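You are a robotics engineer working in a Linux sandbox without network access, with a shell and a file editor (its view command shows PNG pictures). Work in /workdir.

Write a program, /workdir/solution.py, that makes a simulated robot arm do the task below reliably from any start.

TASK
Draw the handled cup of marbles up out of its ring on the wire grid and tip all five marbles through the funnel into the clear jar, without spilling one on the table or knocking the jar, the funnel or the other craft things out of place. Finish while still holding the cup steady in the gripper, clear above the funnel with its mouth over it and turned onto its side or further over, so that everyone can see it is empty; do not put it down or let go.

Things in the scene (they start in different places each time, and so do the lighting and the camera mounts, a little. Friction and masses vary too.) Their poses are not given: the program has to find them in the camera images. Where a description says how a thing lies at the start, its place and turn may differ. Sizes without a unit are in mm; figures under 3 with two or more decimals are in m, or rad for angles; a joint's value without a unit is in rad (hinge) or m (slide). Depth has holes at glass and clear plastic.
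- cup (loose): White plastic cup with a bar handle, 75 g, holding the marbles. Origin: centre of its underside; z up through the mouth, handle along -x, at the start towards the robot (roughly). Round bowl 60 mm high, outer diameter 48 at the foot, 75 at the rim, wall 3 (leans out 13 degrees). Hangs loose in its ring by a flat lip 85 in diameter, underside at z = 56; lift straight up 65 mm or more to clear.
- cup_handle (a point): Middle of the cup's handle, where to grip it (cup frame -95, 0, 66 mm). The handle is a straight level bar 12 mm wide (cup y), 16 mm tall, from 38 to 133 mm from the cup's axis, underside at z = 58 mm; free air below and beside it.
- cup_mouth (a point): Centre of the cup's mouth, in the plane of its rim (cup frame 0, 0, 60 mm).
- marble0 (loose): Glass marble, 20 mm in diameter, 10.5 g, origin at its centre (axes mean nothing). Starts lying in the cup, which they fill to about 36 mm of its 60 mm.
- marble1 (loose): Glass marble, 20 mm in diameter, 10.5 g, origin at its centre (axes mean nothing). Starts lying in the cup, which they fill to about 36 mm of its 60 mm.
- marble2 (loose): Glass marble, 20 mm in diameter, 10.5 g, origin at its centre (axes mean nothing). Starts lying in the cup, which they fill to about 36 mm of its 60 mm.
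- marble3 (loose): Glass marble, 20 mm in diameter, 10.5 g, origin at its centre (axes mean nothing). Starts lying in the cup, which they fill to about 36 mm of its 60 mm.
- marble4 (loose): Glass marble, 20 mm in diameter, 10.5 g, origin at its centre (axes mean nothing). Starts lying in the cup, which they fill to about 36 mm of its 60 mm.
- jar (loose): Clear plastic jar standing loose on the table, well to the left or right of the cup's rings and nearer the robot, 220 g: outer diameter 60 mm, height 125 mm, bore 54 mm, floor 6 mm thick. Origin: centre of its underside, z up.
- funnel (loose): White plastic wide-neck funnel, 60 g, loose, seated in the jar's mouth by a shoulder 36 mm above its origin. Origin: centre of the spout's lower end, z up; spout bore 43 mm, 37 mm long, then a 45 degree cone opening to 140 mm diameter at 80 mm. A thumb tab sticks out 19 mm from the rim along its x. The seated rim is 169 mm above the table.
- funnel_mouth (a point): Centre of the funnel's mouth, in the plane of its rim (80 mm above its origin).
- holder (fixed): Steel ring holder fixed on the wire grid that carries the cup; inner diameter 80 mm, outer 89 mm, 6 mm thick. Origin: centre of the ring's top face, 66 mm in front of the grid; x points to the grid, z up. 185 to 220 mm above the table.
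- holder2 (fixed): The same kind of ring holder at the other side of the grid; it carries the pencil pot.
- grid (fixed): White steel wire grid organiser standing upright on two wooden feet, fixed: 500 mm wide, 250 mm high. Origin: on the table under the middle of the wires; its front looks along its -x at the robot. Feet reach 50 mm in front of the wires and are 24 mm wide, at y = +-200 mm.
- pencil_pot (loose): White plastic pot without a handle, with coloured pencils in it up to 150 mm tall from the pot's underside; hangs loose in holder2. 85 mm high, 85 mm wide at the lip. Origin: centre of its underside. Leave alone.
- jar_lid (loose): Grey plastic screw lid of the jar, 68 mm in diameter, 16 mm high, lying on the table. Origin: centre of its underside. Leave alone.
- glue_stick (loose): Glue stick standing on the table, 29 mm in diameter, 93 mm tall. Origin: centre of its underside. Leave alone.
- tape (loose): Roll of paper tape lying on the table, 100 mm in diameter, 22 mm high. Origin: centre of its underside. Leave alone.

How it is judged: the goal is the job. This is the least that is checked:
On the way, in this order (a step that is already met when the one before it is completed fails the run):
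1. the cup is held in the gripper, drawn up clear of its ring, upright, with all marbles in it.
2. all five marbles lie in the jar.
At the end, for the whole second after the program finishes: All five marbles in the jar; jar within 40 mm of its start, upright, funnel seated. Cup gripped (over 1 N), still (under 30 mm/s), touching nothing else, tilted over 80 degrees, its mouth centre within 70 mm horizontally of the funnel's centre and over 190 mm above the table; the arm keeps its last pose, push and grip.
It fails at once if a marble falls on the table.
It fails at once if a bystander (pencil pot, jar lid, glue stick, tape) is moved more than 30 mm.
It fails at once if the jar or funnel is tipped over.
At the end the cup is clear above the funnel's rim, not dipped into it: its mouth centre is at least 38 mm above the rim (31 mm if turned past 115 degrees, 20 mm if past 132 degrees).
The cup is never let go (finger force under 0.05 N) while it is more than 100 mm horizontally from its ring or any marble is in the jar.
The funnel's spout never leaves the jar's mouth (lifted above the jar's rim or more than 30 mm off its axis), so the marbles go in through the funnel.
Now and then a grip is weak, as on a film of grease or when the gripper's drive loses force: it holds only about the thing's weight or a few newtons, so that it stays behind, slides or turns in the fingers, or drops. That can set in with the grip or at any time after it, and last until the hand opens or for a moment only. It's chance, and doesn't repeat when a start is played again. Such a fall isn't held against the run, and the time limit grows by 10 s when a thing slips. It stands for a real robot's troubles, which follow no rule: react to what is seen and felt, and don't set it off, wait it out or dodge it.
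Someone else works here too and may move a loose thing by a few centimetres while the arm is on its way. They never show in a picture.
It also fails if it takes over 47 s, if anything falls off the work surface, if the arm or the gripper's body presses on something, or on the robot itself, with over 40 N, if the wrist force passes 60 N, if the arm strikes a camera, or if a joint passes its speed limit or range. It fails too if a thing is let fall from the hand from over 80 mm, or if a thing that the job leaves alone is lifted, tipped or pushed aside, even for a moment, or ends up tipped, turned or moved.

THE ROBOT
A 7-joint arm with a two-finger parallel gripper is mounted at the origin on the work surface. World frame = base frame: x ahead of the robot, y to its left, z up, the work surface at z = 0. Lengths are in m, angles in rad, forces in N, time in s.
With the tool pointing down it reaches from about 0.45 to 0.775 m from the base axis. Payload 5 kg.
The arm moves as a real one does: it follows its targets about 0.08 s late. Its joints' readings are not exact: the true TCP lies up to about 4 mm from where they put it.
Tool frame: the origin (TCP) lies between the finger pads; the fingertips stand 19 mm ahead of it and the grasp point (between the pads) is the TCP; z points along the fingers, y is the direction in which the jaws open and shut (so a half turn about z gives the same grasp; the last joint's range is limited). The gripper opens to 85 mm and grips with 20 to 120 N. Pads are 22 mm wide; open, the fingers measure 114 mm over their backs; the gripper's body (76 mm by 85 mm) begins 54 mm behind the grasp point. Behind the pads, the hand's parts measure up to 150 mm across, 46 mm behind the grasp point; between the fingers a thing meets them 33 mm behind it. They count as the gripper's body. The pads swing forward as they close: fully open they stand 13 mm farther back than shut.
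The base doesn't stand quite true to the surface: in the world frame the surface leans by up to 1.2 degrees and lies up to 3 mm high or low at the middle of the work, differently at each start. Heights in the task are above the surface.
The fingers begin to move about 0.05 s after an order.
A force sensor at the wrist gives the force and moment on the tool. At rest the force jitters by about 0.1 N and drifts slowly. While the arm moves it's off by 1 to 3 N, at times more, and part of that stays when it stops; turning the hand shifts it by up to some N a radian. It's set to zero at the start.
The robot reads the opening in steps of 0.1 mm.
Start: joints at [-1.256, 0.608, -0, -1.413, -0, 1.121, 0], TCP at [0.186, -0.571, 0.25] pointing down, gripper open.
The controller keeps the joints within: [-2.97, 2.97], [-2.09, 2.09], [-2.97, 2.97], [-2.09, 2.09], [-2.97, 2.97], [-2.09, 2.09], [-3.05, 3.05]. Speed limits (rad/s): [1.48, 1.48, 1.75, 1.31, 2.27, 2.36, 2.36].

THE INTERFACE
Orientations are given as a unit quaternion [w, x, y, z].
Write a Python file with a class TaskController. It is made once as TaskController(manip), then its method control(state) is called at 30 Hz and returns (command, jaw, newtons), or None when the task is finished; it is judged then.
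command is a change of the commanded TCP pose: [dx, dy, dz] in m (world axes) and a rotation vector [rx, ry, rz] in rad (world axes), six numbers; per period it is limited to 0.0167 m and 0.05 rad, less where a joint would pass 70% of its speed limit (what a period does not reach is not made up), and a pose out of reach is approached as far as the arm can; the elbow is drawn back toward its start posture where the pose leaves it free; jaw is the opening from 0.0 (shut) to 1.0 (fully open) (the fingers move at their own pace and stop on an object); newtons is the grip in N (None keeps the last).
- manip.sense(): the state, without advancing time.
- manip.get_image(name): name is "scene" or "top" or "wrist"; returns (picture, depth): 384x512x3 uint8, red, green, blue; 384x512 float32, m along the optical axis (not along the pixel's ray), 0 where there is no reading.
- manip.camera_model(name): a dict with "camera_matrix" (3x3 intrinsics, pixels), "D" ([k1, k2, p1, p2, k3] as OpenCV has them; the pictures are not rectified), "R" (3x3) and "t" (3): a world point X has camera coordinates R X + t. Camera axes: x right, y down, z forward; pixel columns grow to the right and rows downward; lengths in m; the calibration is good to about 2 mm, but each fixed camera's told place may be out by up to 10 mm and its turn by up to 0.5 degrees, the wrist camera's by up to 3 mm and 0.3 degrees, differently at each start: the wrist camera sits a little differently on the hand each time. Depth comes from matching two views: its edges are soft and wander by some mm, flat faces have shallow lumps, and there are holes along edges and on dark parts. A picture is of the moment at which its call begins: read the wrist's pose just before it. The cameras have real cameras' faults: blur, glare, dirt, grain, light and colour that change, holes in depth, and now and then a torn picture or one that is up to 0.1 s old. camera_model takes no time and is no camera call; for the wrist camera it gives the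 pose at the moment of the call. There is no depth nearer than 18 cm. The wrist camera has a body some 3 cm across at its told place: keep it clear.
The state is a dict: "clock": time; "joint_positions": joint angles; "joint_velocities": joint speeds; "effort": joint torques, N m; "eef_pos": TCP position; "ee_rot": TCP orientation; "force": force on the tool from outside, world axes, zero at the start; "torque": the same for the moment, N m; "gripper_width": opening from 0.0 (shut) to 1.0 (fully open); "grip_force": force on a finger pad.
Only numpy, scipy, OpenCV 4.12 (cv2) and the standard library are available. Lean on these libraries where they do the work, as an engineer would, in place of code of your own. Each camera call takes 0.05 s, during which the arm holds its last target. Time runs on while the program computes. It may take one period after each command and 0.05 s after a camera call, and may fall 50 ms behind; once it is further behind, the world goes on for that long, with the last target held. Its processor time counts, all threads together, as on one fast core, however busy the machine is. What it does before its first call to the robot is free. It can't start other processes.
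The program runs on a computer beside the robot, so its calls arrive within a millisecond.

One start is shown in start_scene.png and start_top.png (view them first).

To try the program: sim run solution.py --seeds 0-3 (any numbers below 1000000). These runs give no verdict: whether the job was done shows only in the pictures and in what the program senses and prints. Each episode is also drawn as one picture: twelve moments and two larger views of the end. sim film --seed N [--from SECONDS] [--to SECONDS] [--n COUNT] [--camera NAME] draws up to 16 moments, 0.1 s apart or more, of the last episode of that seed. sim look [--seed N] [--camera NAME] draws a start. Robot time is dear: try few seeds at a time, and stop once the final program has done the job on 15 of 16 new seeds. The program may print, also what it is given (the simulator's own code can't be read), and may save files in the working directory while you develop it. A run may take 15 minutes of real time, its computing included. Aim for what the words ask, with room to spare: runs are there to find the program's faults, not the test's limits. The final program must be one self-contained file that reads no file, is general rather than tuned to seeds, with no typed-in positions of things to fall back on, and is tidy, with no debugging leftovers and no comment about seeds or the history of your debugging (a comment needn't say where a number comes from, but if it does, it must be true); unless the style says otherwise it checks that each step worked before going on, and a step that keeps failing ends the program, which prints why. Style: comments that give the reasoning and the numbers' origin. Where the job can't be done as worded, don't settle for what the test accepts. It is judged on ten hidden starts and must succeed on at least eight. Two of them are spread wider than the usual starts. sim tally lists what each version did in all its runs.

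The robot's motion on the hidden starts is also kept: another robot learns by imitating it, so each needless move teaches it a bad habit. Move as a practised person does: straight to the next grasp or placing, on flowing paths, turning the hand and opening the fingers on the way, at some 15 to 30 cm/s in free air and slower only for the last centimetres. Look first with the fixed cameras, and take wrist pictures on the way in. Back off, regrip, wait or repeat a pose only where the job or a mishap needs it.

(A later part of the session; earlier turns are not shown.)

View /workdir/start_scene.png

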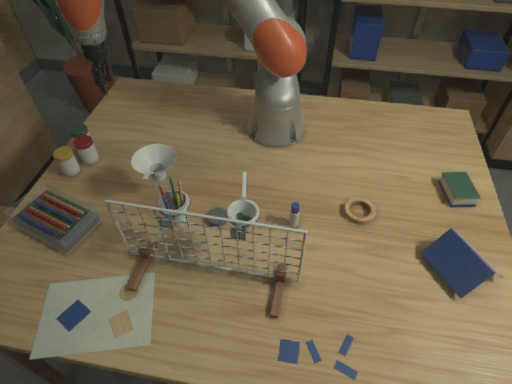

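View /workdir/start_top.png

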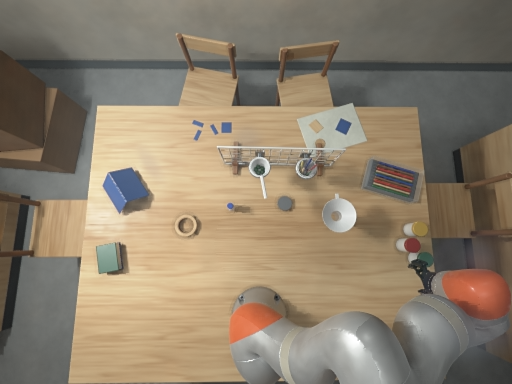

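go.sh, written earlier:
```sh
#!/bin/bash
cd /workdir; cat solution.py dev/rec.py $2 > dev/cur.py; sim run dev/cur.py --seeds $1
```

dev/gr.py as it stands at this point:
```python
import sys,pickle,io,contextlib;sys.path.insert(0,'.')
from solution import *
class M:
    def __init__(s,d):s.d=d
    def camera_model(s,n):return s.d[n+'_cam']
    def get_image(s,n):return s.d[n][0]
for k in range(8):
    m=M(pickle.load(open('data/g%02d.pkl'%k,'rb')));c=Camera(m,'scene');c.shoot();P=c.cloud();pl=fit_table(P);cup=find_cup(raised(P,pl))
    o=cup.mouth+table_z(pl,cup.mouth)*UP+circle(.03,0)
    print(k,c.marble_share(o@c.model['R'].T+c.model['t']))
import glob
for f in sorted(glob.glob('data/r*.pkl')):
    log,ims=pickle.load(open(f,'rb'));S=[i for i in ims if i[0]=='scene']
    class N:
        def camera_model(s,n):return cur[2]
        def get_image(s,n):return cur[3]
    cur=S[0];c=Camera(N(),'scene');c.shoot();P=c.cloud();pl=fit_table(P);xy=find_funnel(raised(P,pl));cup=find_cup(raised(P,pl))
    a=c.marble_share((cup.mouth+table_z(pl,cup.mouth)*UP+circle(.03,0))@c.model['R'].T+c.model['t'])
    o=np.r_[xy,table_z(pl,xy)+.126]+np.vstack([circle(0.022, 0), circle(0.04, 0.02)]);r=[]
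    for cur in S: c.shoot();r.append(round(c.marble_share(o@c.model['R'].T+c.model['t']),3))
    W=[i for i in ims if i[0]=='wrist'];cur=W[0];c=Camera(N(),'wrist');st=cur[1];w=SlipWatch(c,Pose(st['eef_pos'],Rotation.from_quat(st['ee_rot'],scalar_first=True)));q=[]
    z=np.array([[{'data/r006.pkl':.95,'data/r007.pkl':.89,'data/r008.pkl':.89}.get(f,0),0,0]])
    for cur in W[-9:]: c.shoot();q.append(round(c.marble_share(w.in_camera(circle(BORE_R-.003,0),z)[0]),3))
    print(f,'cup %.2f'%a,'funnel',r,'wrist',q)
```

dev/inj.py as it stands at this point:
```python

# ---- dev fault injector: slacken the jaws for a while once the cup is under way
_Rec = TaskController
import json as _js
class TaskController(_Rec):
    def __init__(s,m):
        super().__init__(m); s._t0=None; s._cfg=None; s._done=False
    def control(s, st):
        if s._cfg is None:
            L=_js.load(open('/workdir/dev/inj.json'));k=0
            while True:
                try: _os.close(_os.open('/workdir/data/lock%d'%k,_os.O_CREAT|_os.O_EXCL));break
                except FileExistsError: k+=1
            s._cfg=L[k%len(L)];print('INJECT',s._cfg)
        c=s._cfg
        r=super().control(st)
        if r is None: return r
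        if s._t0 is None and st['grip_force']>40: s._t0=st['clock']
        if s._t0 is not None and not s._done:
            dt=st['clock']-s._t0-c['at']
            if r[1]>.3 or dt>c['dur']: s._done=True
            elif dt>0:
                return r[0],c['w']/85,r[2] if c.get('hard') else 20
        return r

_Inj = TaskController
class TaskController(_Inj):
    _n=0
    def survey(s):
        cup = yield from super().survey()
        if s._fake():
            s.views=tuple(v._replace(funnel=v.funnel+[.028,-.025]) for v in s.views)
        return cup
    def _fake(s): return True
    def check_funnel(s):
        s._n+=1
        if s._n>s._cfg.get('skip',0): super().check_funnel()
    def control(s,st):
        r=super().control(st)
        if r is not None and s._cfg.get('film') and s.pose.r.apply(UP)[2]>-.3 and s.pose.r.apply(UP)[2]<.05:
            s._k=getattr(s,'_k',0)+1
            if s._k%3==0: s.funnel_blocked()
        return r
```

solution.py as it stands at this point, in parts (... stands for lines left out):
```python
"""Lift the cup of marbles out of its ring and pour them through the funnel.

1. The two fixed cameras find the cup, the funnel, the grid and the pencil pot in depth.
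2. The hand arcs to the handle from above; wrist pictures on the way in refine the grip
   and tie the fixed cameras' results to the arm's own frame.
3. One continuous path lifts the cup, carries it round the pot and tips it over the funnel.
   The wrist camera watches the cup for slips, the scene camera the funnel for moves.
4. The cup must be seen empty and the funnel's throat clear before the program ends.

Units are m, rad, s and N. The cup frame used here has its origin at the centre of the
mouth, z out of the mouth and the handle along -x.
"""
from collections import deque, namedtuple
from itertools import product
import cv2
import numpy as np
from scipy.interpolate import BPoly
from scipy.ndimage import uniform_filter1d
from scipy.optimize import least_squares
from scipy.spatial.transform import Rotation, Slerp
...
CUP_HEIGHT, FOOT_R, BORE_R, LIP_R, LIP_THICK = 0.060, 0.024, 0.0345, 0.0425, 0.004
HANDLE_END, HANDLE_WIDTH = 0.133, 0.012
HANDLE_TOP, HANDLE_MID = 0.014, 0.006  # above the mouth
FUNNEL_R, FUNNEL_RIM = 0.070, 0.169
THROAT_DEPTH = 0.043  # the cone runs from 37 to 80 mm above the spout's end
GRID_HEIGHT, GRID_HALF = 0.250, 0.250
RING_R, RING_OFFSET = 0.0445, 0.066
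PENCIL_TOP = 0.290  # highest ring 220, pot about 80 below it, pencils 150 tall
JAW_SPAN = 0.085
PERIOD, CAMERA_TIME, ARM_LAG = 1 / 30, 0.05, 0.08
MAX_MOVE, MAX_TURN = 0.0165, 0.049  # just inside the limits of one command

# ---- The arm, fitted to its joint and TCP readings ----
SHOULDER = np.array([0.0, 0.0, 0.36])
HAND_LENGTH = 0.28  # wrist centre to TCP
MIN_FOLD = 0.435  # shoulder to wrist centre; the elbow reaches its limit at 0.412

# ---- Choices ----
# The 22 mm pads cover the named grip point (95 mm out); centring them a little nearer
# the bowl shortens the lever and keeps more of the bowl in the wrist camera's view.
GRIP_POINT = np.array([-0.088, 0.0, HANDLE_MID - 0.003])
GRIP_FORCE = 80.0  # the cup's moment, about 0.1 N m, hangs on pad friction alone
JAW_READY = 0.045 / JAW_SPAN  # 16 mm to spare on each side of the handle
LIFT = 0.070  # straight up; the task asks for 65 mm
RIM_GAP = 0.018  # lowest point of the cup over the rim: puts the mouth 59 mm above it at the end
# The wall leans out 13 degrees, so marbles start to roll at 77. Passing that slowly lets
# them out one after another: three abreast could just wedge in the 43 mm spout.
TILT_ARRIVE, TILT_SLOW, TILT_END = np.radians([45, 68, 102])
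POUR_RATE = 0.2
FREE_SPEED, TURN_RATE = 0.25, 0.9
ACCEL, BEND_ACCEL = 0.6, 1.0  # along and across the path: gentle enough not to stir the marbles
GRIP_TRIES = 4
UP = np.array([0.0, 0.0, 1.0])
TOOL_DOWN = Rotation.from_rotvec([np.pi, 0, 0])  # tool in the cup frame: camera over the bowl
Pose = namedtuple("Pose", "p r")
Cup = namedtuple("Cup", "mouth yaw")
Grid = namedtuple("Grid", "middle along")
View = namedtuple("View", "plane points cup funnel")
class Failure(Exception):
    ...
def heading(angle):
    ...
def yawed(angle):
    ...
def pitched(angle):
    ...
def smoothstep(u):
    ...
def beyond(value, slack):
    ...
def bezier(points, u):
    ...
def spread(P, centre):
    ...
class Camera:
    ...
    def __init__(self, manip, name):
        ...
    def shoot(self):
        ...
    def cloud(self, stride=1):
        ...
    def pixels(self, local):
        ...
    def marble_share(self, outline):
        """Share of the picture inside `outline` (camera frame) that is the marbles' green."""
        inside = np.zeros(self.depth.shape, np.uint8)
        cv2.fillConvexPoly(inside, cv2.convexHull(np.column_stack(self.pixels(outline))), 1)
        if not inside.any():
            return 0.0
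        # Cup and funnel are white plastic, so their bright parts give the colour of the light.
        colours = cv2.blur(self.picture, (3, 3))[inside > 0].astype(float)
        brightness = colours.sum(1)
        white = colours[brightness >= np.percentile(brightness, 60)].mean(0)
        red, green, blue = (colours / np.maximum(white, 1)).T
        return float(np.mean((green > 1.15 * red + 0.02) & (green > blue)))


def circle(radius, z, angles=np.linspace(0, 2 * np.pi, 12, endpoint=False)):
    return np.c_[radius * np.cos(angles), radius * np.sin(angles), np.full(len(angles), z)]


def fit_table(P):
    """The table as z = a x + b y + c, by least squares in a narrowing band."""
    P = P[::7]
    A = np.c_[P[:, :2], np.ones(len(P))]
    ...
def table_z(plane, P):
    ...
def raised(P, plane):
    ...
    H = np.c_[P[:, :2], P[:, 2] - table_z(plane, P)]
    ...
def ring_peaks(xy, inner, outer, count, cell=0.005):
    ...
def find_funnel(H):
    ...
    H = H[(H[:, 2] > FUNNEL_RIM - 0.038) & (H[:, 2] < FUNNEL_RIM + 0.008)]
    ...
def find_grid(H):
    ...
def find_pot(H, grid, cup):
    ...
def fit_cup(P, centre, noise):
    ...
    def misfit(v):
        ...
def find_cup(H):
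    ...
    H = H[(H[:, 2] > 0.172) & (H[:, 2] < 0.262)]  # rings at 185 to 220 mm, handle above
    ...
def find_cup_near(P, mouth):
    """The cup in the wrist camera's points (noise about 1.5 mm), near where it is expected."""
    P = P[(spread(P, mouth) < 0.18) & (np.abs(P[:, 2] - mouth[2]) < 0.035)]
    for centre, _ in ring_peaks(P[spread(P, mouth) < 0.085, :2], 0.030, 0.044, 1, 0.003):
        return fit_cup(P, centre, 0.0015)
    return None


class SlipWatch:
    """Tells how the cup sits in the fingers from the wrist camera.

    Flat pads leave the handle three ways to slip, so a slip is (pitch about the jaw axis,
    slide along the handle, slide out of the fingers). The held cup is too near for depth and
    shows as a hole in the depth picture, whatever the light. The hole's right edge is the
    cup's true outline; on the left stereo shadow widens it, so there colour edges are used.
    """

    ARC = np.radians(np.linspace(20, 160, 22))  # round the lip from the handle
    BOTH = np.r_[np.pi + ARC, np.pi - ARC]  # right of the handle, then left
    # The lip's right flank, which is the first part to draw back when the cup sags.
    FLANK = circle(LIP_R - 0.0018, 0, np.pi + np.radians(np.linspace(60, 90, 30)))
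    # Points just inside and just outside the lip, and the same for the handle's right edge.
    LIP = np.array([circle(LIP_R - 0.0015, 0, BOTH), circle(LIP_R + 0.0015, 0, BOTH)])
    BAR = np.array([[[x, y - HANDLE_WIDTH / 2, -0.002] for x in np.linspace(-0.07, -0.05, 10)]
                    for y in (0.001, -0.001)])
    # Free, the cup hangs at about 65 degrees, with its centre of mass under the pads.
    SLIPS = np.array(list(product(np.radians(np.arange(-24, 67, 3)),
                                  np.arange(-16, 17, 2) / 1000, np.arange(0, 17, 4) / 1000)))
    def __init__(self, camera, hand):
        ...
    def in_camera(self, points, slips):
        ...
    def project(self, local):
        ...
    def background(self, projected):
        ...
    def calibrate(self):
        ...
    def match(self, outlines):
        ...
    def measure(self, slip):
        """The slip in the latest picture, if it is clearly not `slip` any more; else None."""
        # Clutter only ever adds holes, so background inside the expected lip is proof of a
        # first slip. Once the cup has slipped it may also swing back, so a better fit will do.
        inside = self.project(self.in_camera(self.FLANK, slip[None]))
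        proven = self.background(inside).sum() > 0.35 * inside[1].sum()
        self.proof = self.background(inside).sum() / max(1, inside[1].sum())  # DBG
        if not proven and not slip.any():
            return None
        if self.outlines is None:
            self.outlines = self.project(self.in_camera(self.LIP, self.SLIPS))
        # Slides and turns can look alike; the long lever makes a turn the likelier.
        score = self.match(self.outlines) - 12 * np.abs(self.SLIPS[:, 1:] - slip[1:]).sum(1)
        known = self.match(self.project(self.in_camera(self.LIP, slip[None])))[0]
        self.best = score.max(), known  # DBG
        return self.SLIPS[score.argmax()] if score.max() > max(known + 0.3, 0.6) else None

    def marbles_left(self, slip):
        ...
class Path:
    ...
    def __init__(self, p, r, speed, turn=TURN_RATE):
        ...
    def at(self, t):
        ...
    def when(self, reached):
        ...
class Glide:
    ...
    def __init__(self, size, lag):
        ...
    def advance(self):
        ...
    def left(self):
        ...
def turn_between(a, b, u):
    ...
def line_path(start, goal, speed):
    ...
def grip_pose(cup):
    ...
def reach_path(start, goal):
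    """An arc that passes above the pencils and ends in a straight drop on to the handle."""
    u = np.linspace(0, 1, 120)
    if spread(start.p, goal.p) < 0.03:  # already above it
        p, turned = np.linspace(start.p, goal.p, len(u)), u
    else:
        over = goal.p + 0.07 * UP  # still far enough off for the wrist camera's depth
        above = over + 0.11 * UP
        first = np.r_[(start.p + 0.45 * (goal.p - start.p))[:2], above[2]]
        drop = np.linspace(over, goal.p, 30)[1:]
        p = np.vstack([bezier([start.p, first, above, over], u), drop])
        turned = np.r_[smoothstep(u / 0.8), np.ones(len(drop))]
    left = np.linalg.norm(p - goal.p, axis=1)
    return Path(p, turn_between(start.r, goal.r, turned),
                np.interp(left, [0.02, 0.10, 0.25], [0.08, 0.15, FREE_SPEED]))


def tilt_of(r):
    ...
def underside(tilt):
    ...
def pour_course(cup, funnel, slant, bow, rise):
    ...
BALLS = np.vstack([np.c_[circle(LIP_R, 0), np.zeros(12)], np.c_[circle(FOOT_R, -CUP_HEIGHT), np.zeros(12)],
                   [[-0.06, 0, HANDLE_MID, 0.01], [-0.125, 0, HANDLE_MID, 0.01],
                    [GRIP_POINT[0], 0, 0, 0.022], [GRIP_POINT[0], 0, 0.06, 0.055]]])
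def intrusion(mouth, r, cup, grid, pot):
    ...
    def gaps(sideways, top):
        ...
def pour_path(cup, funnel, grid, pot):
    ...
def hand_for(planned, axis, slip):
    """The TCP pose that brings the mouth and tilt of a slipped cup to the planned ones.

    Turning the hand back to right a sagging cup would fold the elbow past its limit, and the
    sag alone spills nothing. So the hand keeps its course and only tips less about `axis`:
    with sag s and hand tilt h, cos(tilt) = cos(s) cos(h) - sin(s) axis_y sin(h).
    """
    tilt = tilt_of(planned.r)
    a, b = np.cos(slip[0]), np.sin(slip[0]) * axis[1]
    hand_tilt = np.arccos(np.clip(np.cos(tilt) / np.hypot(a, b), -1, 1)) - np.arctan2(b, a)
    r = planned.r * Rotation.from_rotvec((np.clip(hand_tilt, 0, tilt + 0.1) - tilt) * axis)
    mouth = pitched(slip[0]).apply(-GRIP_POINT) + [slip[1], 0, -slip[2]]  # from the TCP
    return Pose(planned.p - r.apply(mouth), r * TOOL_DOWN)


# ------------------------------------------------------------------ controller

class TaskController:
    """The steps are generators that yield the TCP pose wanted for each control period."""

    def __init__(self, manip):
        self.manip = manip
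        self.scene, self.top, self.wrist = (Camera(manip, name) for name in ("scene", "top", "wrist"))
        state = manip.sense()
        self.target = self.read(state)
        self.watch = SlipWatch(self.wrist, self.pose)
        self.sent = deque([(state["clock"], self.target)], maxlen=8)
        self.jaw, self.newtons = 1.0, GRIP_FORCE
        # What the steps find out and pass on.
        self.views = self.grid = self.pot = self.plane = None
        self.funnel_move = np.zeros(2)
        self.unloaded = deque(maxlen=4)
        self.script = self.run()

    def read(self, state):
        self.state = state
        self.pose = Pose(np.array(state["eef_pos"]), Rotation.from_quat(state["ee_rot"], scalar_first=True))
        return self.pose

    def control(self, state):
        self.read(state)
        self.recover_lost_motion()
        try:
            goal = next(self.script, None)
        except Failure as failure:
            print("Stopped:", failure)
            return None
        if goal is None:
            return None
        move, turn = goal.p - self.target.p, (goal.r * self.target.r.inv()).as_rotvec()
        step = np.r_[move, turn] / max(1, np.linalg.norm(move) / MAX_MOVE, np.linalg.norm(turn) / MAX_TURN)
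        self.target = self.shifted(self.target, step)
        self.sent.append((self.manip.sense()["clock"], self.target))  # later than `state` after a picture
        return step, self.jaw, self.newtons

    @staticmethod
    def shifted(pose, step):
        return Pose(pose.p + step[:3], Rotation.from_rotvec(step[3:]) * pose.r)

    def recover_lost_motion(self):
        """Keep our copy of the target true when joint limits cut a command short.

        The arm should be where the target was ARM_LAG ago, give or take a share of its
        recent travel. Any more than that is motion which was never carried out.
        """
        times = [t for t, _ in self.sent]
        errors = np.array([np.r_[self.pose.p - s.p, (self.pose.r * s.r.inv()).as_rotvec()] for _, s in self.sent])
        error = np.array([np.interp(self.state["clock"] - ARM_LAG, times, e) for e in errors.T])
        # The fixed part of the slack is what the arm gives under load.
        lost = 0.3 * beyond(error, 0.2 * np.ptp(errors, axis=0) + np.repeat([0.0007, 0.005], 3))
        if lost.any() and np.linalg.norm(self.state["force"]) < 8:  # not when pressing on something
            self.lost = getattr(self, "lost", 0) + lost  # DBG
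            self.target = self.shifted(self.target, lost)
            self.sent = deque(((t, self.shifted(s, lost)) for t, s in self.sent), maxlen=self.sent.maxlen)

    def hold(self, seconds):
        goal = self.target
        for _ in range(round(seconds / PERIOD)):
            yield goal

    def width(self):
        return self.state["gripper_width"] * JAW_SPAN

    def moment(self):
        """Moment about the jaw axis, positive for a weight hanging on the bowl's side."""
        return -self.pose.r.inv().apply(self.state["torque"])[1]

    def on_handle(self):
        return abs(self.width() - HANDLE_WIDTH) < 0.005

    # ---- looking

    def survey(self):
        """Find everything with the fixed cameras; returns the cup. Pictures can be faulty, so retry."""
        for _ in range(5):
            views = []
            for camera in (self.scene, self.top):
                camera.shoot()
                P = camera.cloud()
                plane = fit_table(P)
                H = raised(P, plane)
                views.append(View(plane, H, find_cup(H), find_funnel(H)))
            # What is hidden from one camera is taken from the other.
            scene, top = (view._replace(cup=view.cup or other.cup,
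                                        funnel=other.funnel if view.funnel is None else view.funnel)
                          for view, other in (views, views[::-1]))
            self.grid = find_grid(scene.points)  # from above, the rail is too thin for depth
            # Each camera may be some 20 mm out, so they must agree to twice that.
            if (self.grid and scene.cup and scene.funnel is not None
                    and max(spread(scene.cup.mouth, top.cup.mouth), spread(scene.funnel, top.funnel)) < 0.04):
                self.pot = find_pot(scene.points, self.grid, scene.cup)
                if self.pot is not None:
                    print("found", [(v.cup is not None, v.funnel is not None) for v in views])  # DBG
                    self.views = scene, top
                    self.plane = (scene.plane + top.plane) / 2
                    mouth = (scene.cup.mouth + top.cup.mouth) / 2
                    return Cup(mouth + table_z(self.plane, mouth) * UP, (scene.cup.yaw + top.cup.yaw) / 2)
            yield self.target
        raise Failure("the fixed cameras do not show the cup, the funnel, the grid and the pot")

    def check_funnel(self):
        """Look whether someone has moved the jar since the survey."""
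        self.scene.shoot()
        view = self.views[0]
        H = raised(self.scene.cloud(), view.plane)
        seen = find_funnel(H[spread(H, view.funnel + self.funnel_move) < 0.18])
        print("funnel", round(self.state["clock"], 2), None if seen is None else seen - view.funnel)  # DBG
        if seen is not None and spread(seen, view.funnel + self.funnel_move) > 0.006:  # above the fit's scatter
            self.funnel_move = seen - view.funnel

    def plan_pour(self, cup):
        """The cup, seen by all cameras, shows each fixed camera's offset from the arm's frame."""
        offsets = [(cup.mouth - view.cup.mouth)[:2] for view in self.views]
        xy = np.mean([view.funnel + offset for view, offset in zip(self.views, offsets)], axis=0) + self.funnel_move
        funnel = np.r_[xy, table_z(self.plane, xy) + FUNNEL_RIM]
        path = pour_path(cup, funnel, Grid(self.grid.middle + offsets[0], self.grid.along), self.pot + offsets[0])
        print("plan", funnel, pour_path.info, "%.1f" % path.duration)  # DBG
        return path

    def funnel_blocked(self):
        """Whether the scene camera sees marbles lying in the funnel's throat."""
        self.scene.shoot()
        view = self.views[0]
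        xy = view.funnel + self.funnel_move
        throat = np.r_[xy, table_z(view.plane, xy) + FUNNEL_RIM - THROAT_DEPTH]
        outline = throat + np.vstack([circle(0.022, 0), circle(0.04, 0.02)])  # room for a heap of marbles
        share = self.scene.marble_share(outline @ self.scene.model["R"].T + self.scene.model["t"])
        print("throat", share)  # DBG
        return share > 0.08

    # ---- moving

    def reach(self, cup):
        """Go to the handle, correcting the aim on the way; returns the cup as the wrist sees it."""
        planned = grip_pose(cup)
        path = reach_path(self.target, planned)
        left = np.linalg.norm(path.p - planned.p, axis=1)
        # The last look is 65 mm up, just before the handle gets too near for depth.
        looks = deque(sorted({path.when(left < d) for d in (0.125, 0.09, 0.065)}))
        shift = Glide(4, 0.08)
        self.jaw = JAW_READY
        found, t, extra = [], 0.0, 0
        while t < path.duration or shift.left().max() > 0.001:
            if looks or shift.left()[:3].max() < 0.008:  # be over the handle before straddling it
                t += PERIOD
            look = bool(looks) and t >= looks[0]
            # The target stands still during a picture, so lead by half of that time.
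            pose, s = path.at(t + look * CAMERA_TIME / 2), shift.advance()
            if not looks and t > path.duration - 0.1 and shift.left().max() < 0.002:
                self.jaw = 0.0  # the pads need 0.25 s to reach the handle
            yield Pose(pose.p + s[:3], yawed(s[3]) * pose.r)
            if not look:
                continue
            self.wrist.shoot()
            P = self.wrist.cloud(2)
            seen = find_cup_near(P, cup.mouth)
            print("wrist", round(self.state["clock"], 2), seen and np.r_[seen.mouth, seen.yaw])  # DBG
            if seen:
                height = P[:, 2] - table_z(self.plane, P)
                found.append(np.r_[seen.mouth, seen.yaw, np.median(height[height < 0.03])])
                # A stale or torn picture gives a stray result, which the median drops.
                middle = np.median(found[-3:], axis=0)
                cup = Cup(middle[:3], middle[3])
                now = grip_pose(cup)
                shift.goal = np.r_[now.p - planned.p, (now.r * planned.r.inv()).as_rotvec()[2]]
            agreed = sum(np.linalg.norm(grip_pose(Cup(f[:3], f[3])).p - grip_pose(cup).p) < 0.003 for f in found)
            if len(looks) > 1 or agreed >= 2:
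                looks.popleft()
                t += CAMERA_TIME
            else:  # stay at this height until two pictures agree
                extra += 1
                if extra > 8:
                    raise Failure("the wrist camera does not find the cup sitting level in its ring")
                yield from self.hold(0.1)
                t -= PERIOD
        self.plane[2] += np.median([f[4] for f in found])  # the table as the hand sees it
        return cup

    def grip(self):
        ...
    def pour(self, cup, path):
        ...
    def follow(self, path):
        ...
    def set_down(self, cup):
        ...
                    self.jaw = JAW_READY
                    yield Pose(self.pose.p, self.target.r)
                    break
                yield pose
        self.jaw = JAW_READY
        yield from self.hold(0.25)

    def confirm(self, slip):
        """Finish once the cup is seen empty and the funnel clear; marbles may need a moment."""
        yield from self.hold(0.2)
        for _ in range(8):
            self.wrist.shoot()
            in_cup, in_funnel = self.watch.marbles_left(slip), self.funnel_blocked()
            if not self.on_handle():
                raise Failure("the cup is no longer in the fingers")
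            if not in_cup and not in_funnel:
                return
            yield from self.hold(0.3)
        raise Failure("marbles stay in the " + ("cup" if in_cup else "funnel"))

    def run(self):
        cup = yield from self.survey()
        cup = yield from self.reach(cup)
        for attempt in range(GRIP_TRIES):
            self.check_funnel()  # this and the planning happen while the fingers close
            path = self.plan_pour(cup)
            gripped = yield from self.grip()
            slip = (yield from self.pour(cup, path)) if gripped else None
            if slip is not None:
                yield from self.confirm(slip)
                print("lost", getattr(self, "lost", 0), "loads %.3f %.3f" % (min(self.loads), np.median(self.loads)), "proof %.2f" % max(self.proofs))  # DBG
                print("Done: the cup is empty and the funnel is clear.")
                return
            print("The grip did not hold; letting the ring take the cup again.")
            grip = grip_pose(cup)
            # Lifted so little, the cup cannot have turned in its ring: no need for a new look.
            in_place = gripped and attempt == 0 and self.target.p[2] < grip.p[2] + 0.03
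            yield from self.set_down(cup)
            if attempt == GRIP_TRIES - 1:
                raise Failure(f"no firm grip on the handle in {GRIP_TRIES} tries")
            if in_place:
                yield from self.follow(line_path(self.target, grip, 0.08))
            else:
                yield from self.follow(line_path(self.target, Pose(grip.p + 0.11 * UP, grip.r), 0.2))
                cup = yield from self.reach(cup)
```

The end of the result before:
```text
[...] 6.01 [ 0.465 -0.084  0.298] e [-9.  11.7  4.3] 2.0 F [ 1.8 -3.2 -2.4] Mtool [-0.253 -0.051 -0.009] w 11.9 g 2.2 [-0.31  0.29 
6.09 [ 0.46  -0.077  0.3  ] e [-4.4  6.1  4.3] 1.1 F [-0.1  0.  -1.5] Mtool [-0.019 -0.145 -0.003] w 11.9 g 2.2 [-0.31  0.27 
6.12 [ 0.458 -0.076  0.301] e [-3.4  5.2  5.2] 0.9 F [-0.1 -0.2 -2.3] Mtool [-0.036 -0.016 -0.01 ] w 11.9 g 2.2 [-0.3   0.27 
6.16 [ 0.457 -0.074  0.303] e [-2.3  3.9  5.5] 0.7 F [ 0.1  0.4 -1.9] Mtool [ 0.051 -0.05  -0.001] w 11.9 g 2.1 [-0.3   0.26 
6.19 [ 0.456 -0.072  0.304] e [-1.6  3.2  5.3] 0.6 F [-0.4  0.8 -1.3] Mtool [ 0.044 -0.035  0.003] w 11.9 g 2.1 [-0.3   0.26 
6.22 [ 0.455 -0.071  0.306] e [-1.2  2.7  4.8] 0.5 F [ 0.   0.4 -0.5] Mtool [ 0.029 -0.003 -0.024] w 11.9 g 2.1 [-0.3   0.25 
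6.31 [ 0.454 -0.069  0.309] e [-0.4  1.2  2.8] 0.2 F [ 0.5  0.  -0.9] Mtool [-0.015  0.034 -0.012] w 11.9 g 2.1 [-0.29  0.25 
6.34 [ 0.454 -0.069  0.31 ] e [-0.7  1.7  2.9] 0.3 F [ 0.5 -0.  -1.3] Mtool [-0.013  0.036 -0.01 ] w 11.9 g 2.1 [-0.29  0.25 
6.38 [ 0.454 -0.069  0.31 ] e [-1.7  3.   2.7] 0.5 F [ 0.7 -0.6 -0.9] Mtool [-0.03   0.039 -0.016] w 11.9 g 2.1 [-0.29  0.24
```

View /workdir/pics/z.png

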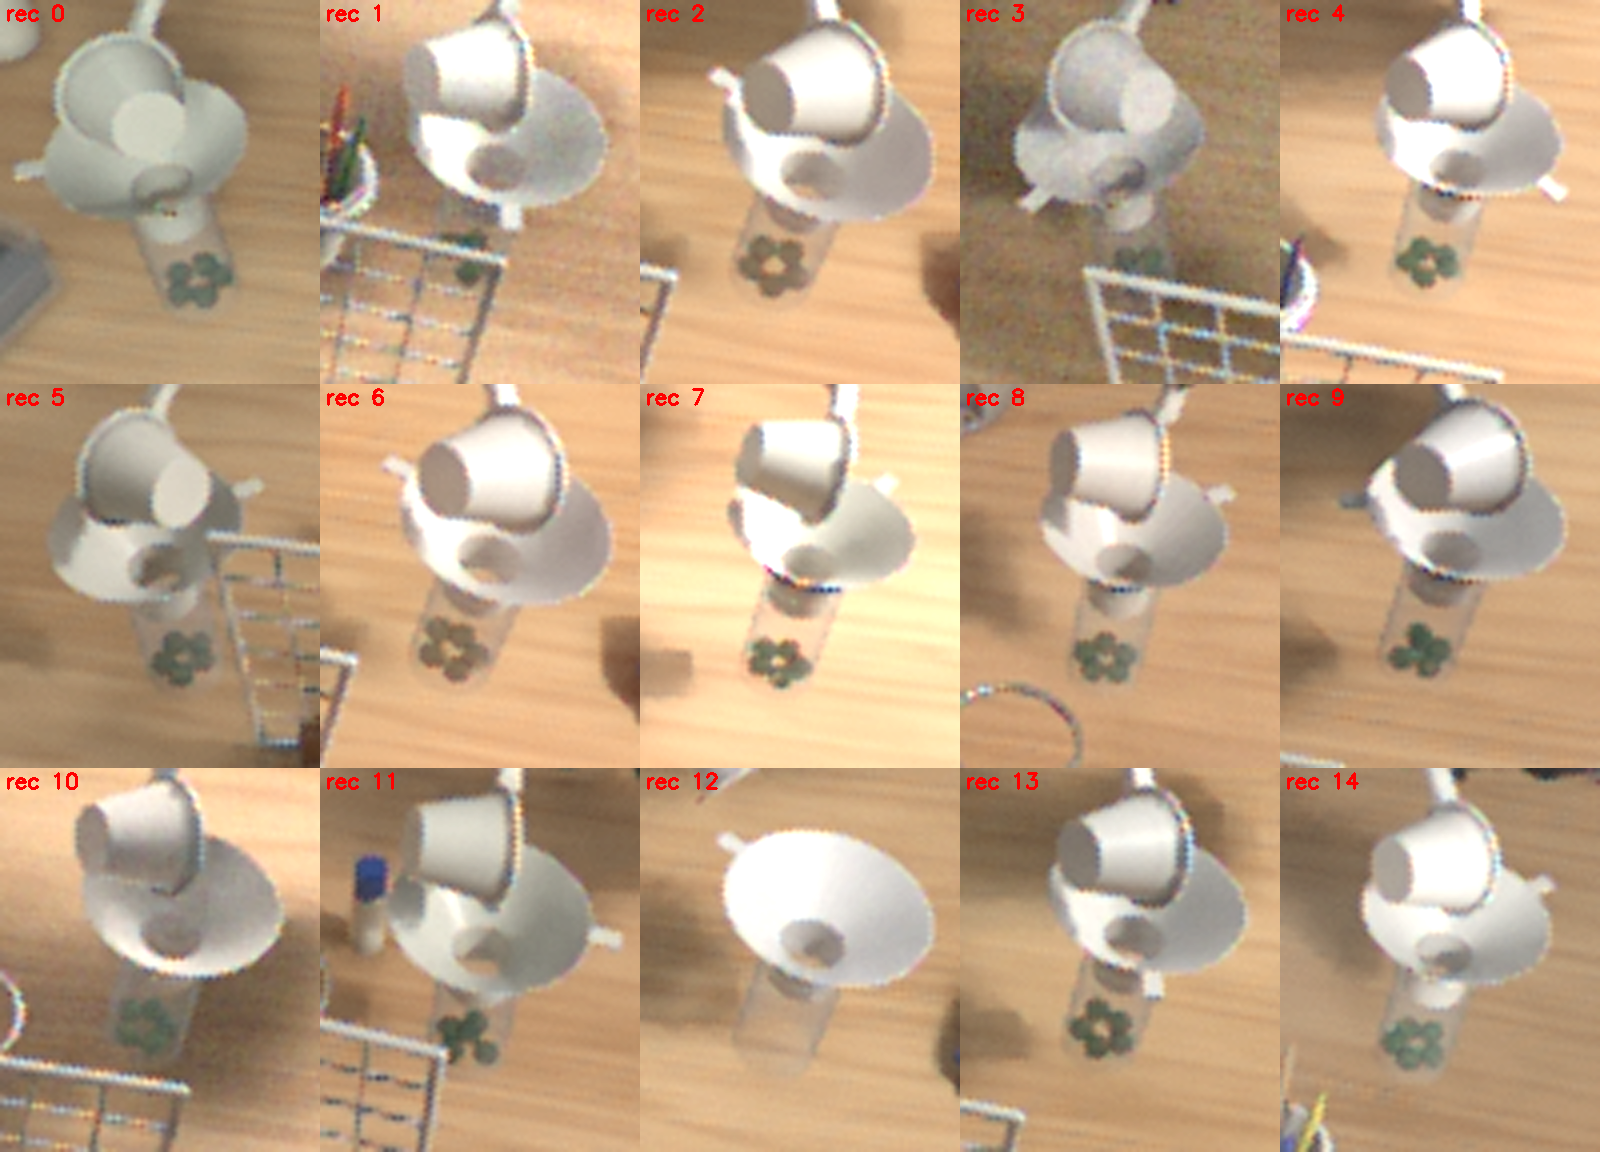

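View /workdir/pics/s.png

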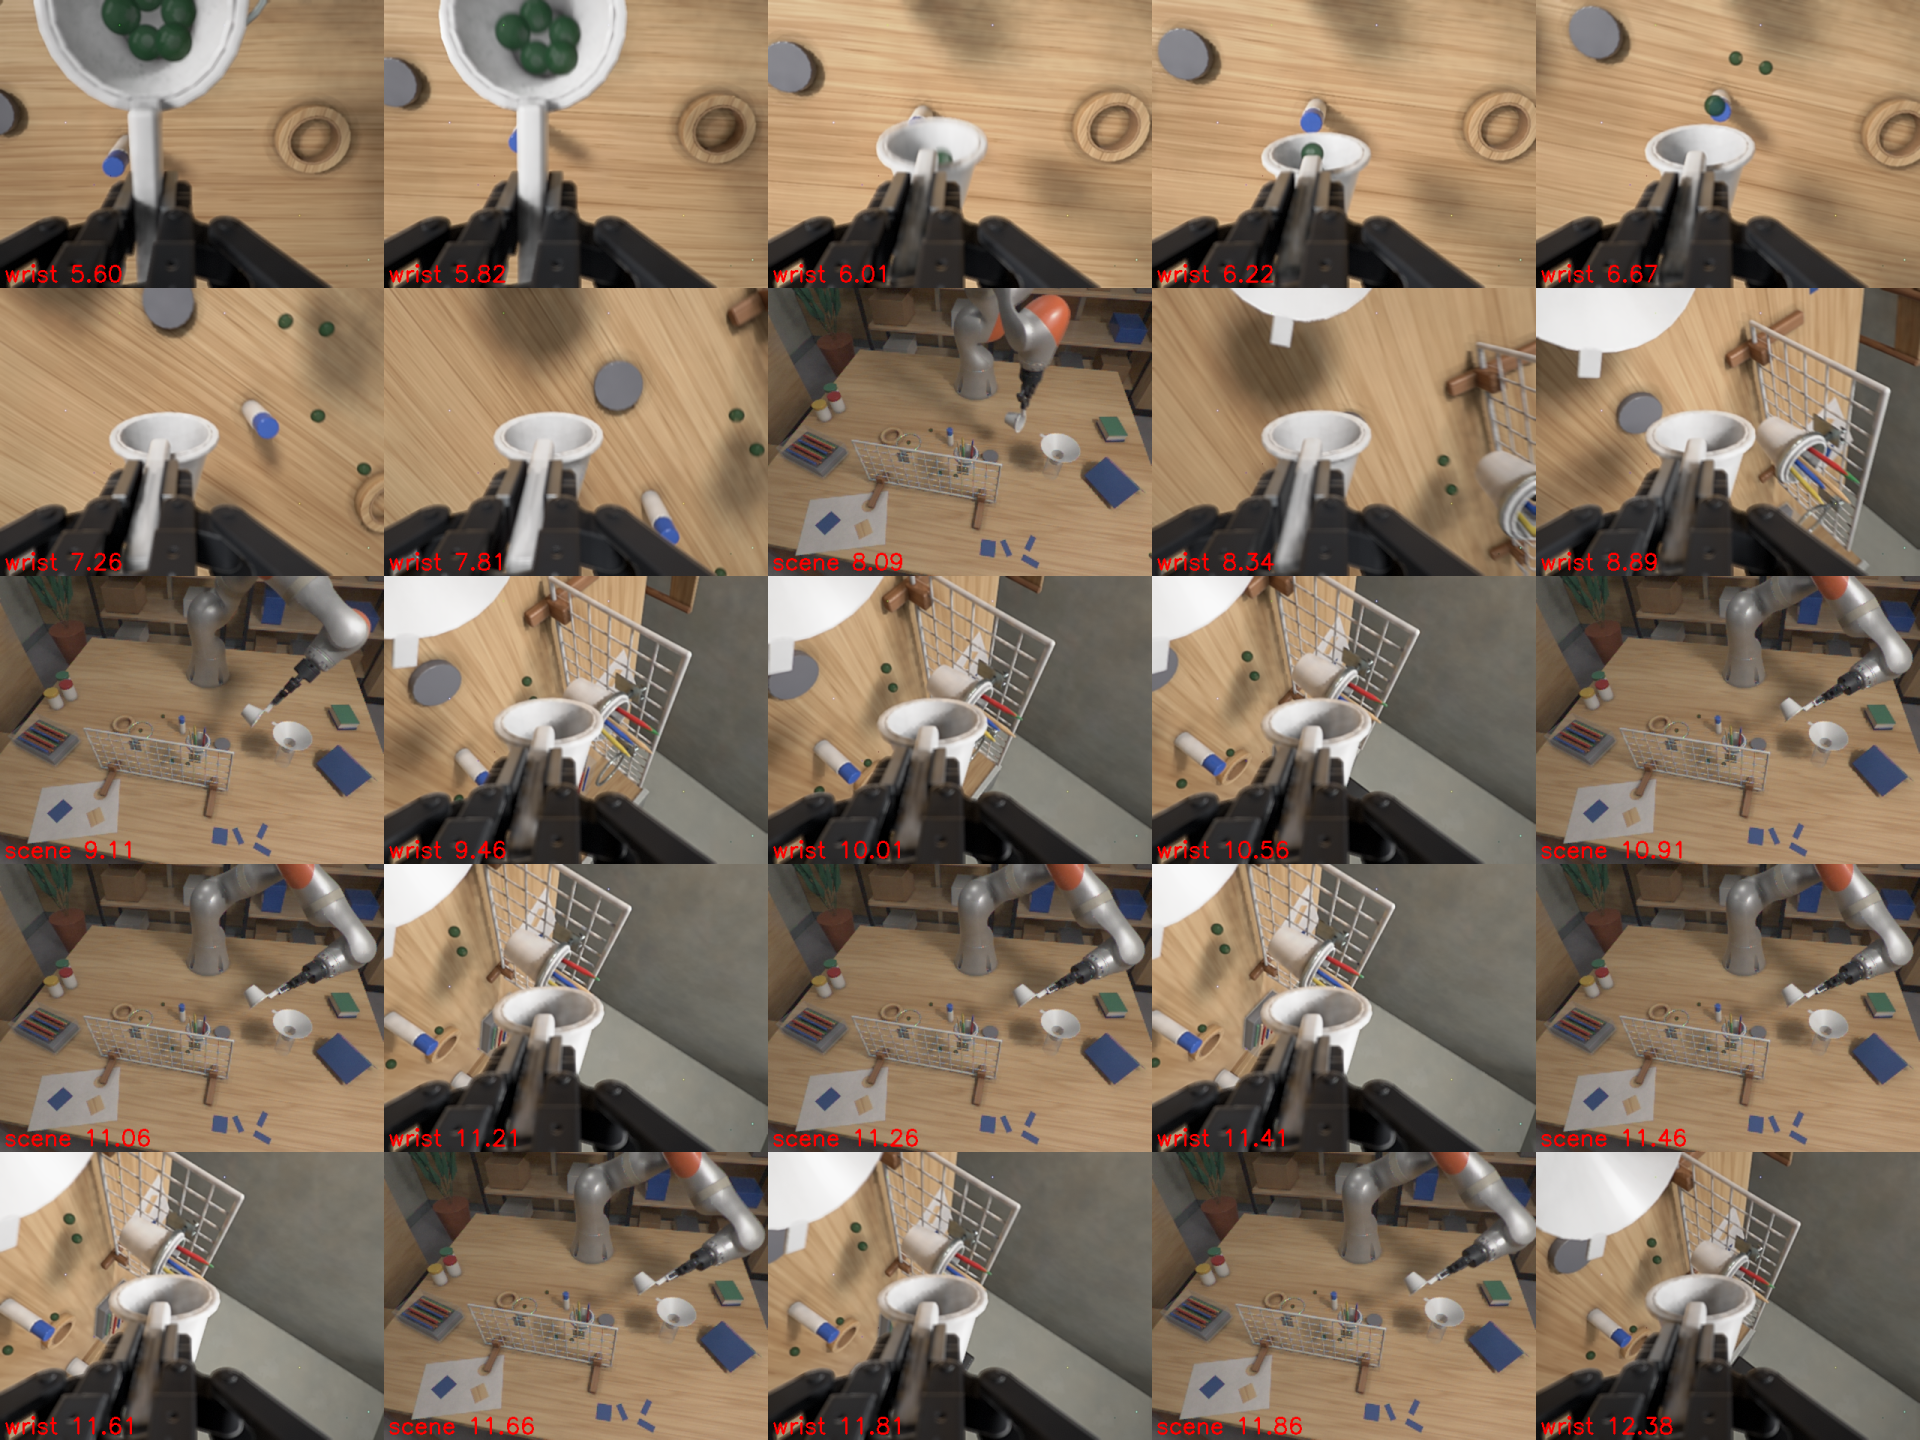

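```bash
cd /workdir; python - <<'E'
s=open('solution.py').read()
def rep(a,b):
    global s
    assert s.count(a)==1,(s.count(a),a)
    s=s.replace(a,b)
def between(a,b,new):
    global s
    i=s.index(a);j=s.index(b,i) if b else len(s)
    s=s[:i]+new+s[j:]
between("# The 22 mm pads cover","GRIP_FORCE =",'''# The 22 mm pads cover the named grip point (95 mm out); centring them on the bar's own
# middle shortens the lever. The bar sits deep in the pads, so that if the cup sags, the
# bar's 48 mm tail comes up against the palm (54 mm back) before marbles can roll out.
GRIP_POINT = np.array([-0.085, 0.0, HANDLE_MID - 0.010])
''')
rep("over = goal.p + 0.07 * UP","over = goal.p + 0.075 * UP")
rep("The last look is 65 mm up","The last look is 72 mm up")
rep("(0.125, 0.09, 0.065)","(0.13, 0.097, 0.072)")
rep("grip.p + 0.11 * UP","grip.p + 0.12 * UP")
rep("    # Free, the cup hangs at about 65 degrees, with its centre of mass under the pads.\n","")
rep("np.arange(-24, 67, 3)","np.arange(-24, 88, 3)")
rep("max(known + 0.3, 0.6)","max(known + 0.3, 0.85)")
between("        # Cup and funnel are white plastic","def circle(",'''        # Marbles are darker and greener than the plastic or wood around them, in any light.
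        colours = self.picture[inside > 0].astype(float)
        brightness = colours.sum(1)
        around = colours[brightness >= np.percentile(brightness, 60)].mean(0)
        red, green, _ = (colours / np.maximum(around, 1)).T
        return float(np.mean((green > 1.12 * red + 0.01) & (red < 0.65)))


''')
rep("that is the marbles' green","that looks like marbles")
between("    def funnel_blocked","    # ---- moving",'''    def marbles_seen(self):
        """Whether the scene camera sees marbles in the funnel's throat, and on the jar's floor."""
        self.scene.shoot()
        view, model = self.views[0], self.scene.model
        xy = view.funnel + self.funnel_move
        foot = np.r_[xy, table_z(view.plane, xy)]
        throat = FUNNEL_RIM - THROAT_DEPTH
        shares = [self.scene.marble_share((foot + np.vstack(outline)) @ model["R"].T + model["t"]) for outline in (
            [circle(0.022, throat), circle(0.04, throat + 0.02)], [circle(0.035, 0.006), circle(0.035, 0.036)])]
        print("throat", *np.round(shares, 3))  # DBG
        return shares[0] > 0.04, shares[1] > 0.04

''')
between("    def confirm","    def run(",'''    def confirm(self, slip):
        """Finish once the marbles are seen to be in the jar; the last may need a moment."""
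        yield from self.hold(0.2)
        for _ in range(8):
            if not self.on_handle():
                raise Failure("the cup is no longer in the fingers")
            self.wrist.shoot()
            in_funnel, in_jar = self.marbles_seen()
            fault = ("marbles stay in the cup" if self.watch.marbles_left(slip) else
                     "marbles stay in the funnel" if in_funnel else
                     "no marbles can be seen in the jar" if not in_jar else None)
            if fault is None:
                return
            yield from self.hold(0.3)
        raise Failure(fault)

''')
rep("Done: the cup is empty and the funnel is clear.","Done: the cup is empty, the funnel is clear and there are marbles in the jar.")
rep("4. The cup must be seen empty and the funnel's throat clear before the program ends.","4. The program ends once it sees the cup empty, the funnel clear and marbles in the jar.")
open('solution.py','w').write(s)
E
sed -i 's/s.funnel_blocked()/s.marbles_seen()/' dev/inj.py
cat > dev/gr.py <<'E'
import sys,pickle,glob;sys.path.insert(0,'.')
from solution import *
for f in sorted(glob.glob('data/r*.pkl'))[int(sys.argv[1]):]:
    log,ims=pickle.load(open(f,'rb'));S=[i for i in ims if i[0]=='scene']
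    class N:
        def camera_model(s,n):return cur[2]
        def get_image(s,n):return cur[3]
    cur=S[0];c=Camera(N(),'scene');c.shoot();P=c.cloud();pl=fit_table(P);xy=find_funnel(raised(P,pl));foot=np.r_[xy,table_z(pl,xy)];r=[];j=[]
    for cur in S:
        c.shoot()
        for L,o in ((r,[circle(.022,.126),circle(.04,.146)]),(j,[circle(.035,.006),circle(.035,.036)])):L.append(round(c.marble_share((foot+np.vstack(o))@c.model['R'].T+c.model['t']),2))
    W=[i for i in ims if i[0]=='wrist'];cur=W[0];c=Camera(N(),'wrist');st=cur[1];w=SlipWatch(c,Pose(st['eef_pos'],Rotation.from_quat(st['ee_rot'],scalar_first=True)));q=[]
    z=np.array([[{'data/r006.pkl':.95,'data/r007.pkl':.89,'data/r008.pkl':.89}.get(f,0),0,0]])
    for cur in W[-7:]: c.shoot();q.append(round(c.marble_share(w.in_camera(circle(BORE_R-.003,0),z)[0]),3))
    print(f[5:9],'throat',r,'jar',j[:3],j[-1],'wrist',q)
E
python dev/gr.py 0
rm -f data/lock*; sed -i 's/def _fake(s): return True/def _fake(s): return s._cfg.get("fake")/' dev/inj.py
echo '[{"at":1.35,"dur":30,"w":11.9},{"at":1.9,"dur":30,"w":11.92}]' > dev/inj.json; dev/go.sh 13-14 dev/inj.py | grep -v "^    wrist"
```

View /workdir/pics/film_22_7.png

```text
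r000 throat [0.0, 0.0] jar [0.0, 0.18] 0.18 wrist [0.197, 0.182, 0.037, 0.002, 0.001, 0.001, 0.001]
r001 throat [0.0, 0.0] jar [0.0, 0.06] 0.06 wrist [0.189, 0.096, 0.004, 0.0, 0.0, 0.0, 0.0]
r002 throat [0.0, 0.0, 0.0, 0.0, 0.0] jar [0.0, 0.0, 0.0] 0.01 wrist [0.2, 0.218, 0.141, 0.029, 0.0, 0.0, 0.0]
r003 throat [0.0, 0.0, 0.0, 0.0, 0.0] jar [0.0, 0.0, 0.0] 0.03 wrist [0.257, 0.256, 0.249, 0.066, 0.001, 0.001, 0.001]
r004 throat [0.0, 0.0, 0.0, 0.0, 0.0] jar [0.0, 0.0, 0.0] 0.19 wrist [0.262, 0.265, 0.198, 0.028, 0.0, 0.0, 0.0]
r005 throat [0.0, 0.0, 0.0, 0.0, 0.0, 0.0] jar [0.0, 0.0, 0.0] 0.13 wrist [0.246, 0.248, 0.243, 0.09, 0.058, 0.001, 0.001]
r006 throat [0.0, 0.0, 0.0, 0.0, 0.0] jar [0.0, 0.0, 0.0] 0.0 wrist [0.297, 0.027, 0.0, 0.002, 0.001, 0.0, 0.0]
r007 throat [0.0, 0.0, 0.0, 0.0, 0.0] jar [0.0, 0.0, 0.0] 0.12 wrist [0.123, 0.149, 0.328, 0.126, 0.0, 0.0, 0.0]
r008 throat [0.0, 0.0, 0.01, 0.0, 0.0, 0.0] jar [0.0, 0.0, 0.0] 0.16 wrist [0.084, 0.094, 0.098, 0.151, 0.012, 0.0, 0.0]
r009 throat [0.0, 0.0, 0.0, 0.0, 0.0, 0.0] jar [0.0, 0.0, 0.0] 0.22 wrist [0.245, 0.251, 0.248, 0.083, 0.0, 0.0, 0.0]
r010 throat [0.0, 0.0, 0.0, 0.0, 0.0, 0.0] jar [0.0, 0.0, 0.0] 0.01 wrist [0.278, 0.275, 0.242, 0.073, 0.0, 0.0, 0.0]
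r011 throat [0.0, 0.0, 0.0, 0.0, 0.0, 0.0, 0.08, 0.01, 0.03, 0.03, 0.03, 0.0, 0.03, 0.0, 0.0, 0.0, 0.0, 0.0, 0.0, 0.0] jar [0.0, 0.0, 0.0] 0.14 wrist [0.247, 0.249, 0.242, 0.059, 0.0, 0.0, 0.001]
r012 throat [0.0, 0.0, 0.0, 0.0, 0.0, 0.0, 0.0, 0.0, 0.0, 0.0, 0.0, 0.0, 0.0, 0.0, 0.0, 0.0, 0.0] jar [0.0, 0.0, 0.0] 0.0 wrist [0.004, 0.001, 0.001, 0.0, 0.003, 0.002, 0.001]
r013 throat [0.0, 0.0, 0.0, 0.0, 0.0, 0.0] jar [0.0, 0.0, 0.0] 0.16 wrist [0.212, 0.219, 0.227, 0.144, 0.0, 0.0, 0.0]
r014 throat [0.0, 0.0, 0.0, 0.0, 0.0, 0.0] jar [0.0, 0.0, 0.0] 0.12 wrist [0.286, 0.287, 0.285, 0.196, 0.001, 0.001, 0.001]
seed 13: ran (17.97 s, 0.11 s of it while the program computed)
  peaks (forces smoothed over 0.04 s; joint_speed as a share of its limit): {'wrist_N': 7.51, 'joint_speed': 0.65}
  printed:
    INJECT {'at': 1.35, 'dur': 30, 'w': 11.9}
    found [(True, True), (True, True)]
    funnel 3.92 [ 0.0014 -0.0002]
    plan [0.5316 0.3723 0.1704] [60.     0.16   0.     0.019  0.043  0.024  0.453] 7.6
    bias -0.00125 [-0.0289 -0.332   1.8745] 0.010972365339578455
    The cup has slipped: it is turned 78 degrees in the fingers.
    5.87 [ 1.3614 -0.002   0.    ] 1.0 (np.float64(1.219939393939394), np.float64(-0.5416666666666666))
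    The cup has slipped: it is turned 87 degrees in the fingers.
    6.08 [ 1.5184 -0.008   0.    ] 1.0 (np.float64(1.2226969696969696), np.float64(-0.6810606060606061))
    funnel 8.32 [ 0.0019 -0.0013]
    The cup has slipped: it is turned 84 degrees in the fingers.
    8.57 [ 1.4661 -0.012   0.    ] 0.0 (np.float64(1.2247272727272727), np.float64(0.7303030303030303))
    funnel 9.8 [0.0029 0.0007]
    throat 0.0 0.0
    throat 0.0 0.0
    throat 0.0 0.0
    throat 0.0 0.0
    throat 0.0 0.0
    throat 0.0 0.0
    throat 0.0 0.0
    throat 0.0 0.0
    Stopped: no marbles can be seen in the jar
    rec 15
seed 14: ran (15.29 s, 0.11 s of it while the program computed)
  peaks (forces smoothed over 0.04 s; joint_speed as a share of its limit): {'wrist_N': 5.58, 'joint_speed': 0.62}
  printed:
    INJECT {'at': 1.9, 'dur': 30, 'w': 11.92}
    found [(True, True), (True, True)]
    funnel 4.93 [ 0.0004 -0.0004]
    plan [ 0.4022 -0.3538  0.1687] [60.     0.05   0.     0.017  0.045  0.025  0.468] 7.2
    bias -0.001 [-0.6782  0.1423  2.1761] 0.01107786885245902
    The grip did not hold; letting the ring take the cup again.
    funnel 5.9 [-0.0008 -0.0007]
    plan [ 0.4022 -0.3538  0.1687] [60.     0.05   0.     0.017  0.045  0.025  0.468] 7.2
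    bias -0.001 [-0.4174  0.0555  2.1407] 0.01107786885245902
    funnel 9.17 [0.0002 0.0005]
    funnel 10.25 [0.0022 0.0006]
    throat 0.0 0.164
    lost [ 0.0004  0.0063 -0.0004 -0.0331  0.0203  0.0033] loads 0.075 0.084 proof 0.00
    Done: the cup is empty, the funnel is clear and there are marbles in the jar.
    rec 16
seed 13 drawn, picture: /workdir/pics/film_28_13.png
seed 14 drawn, picture: /workdir/pics/film_28_14.png
2 run
```

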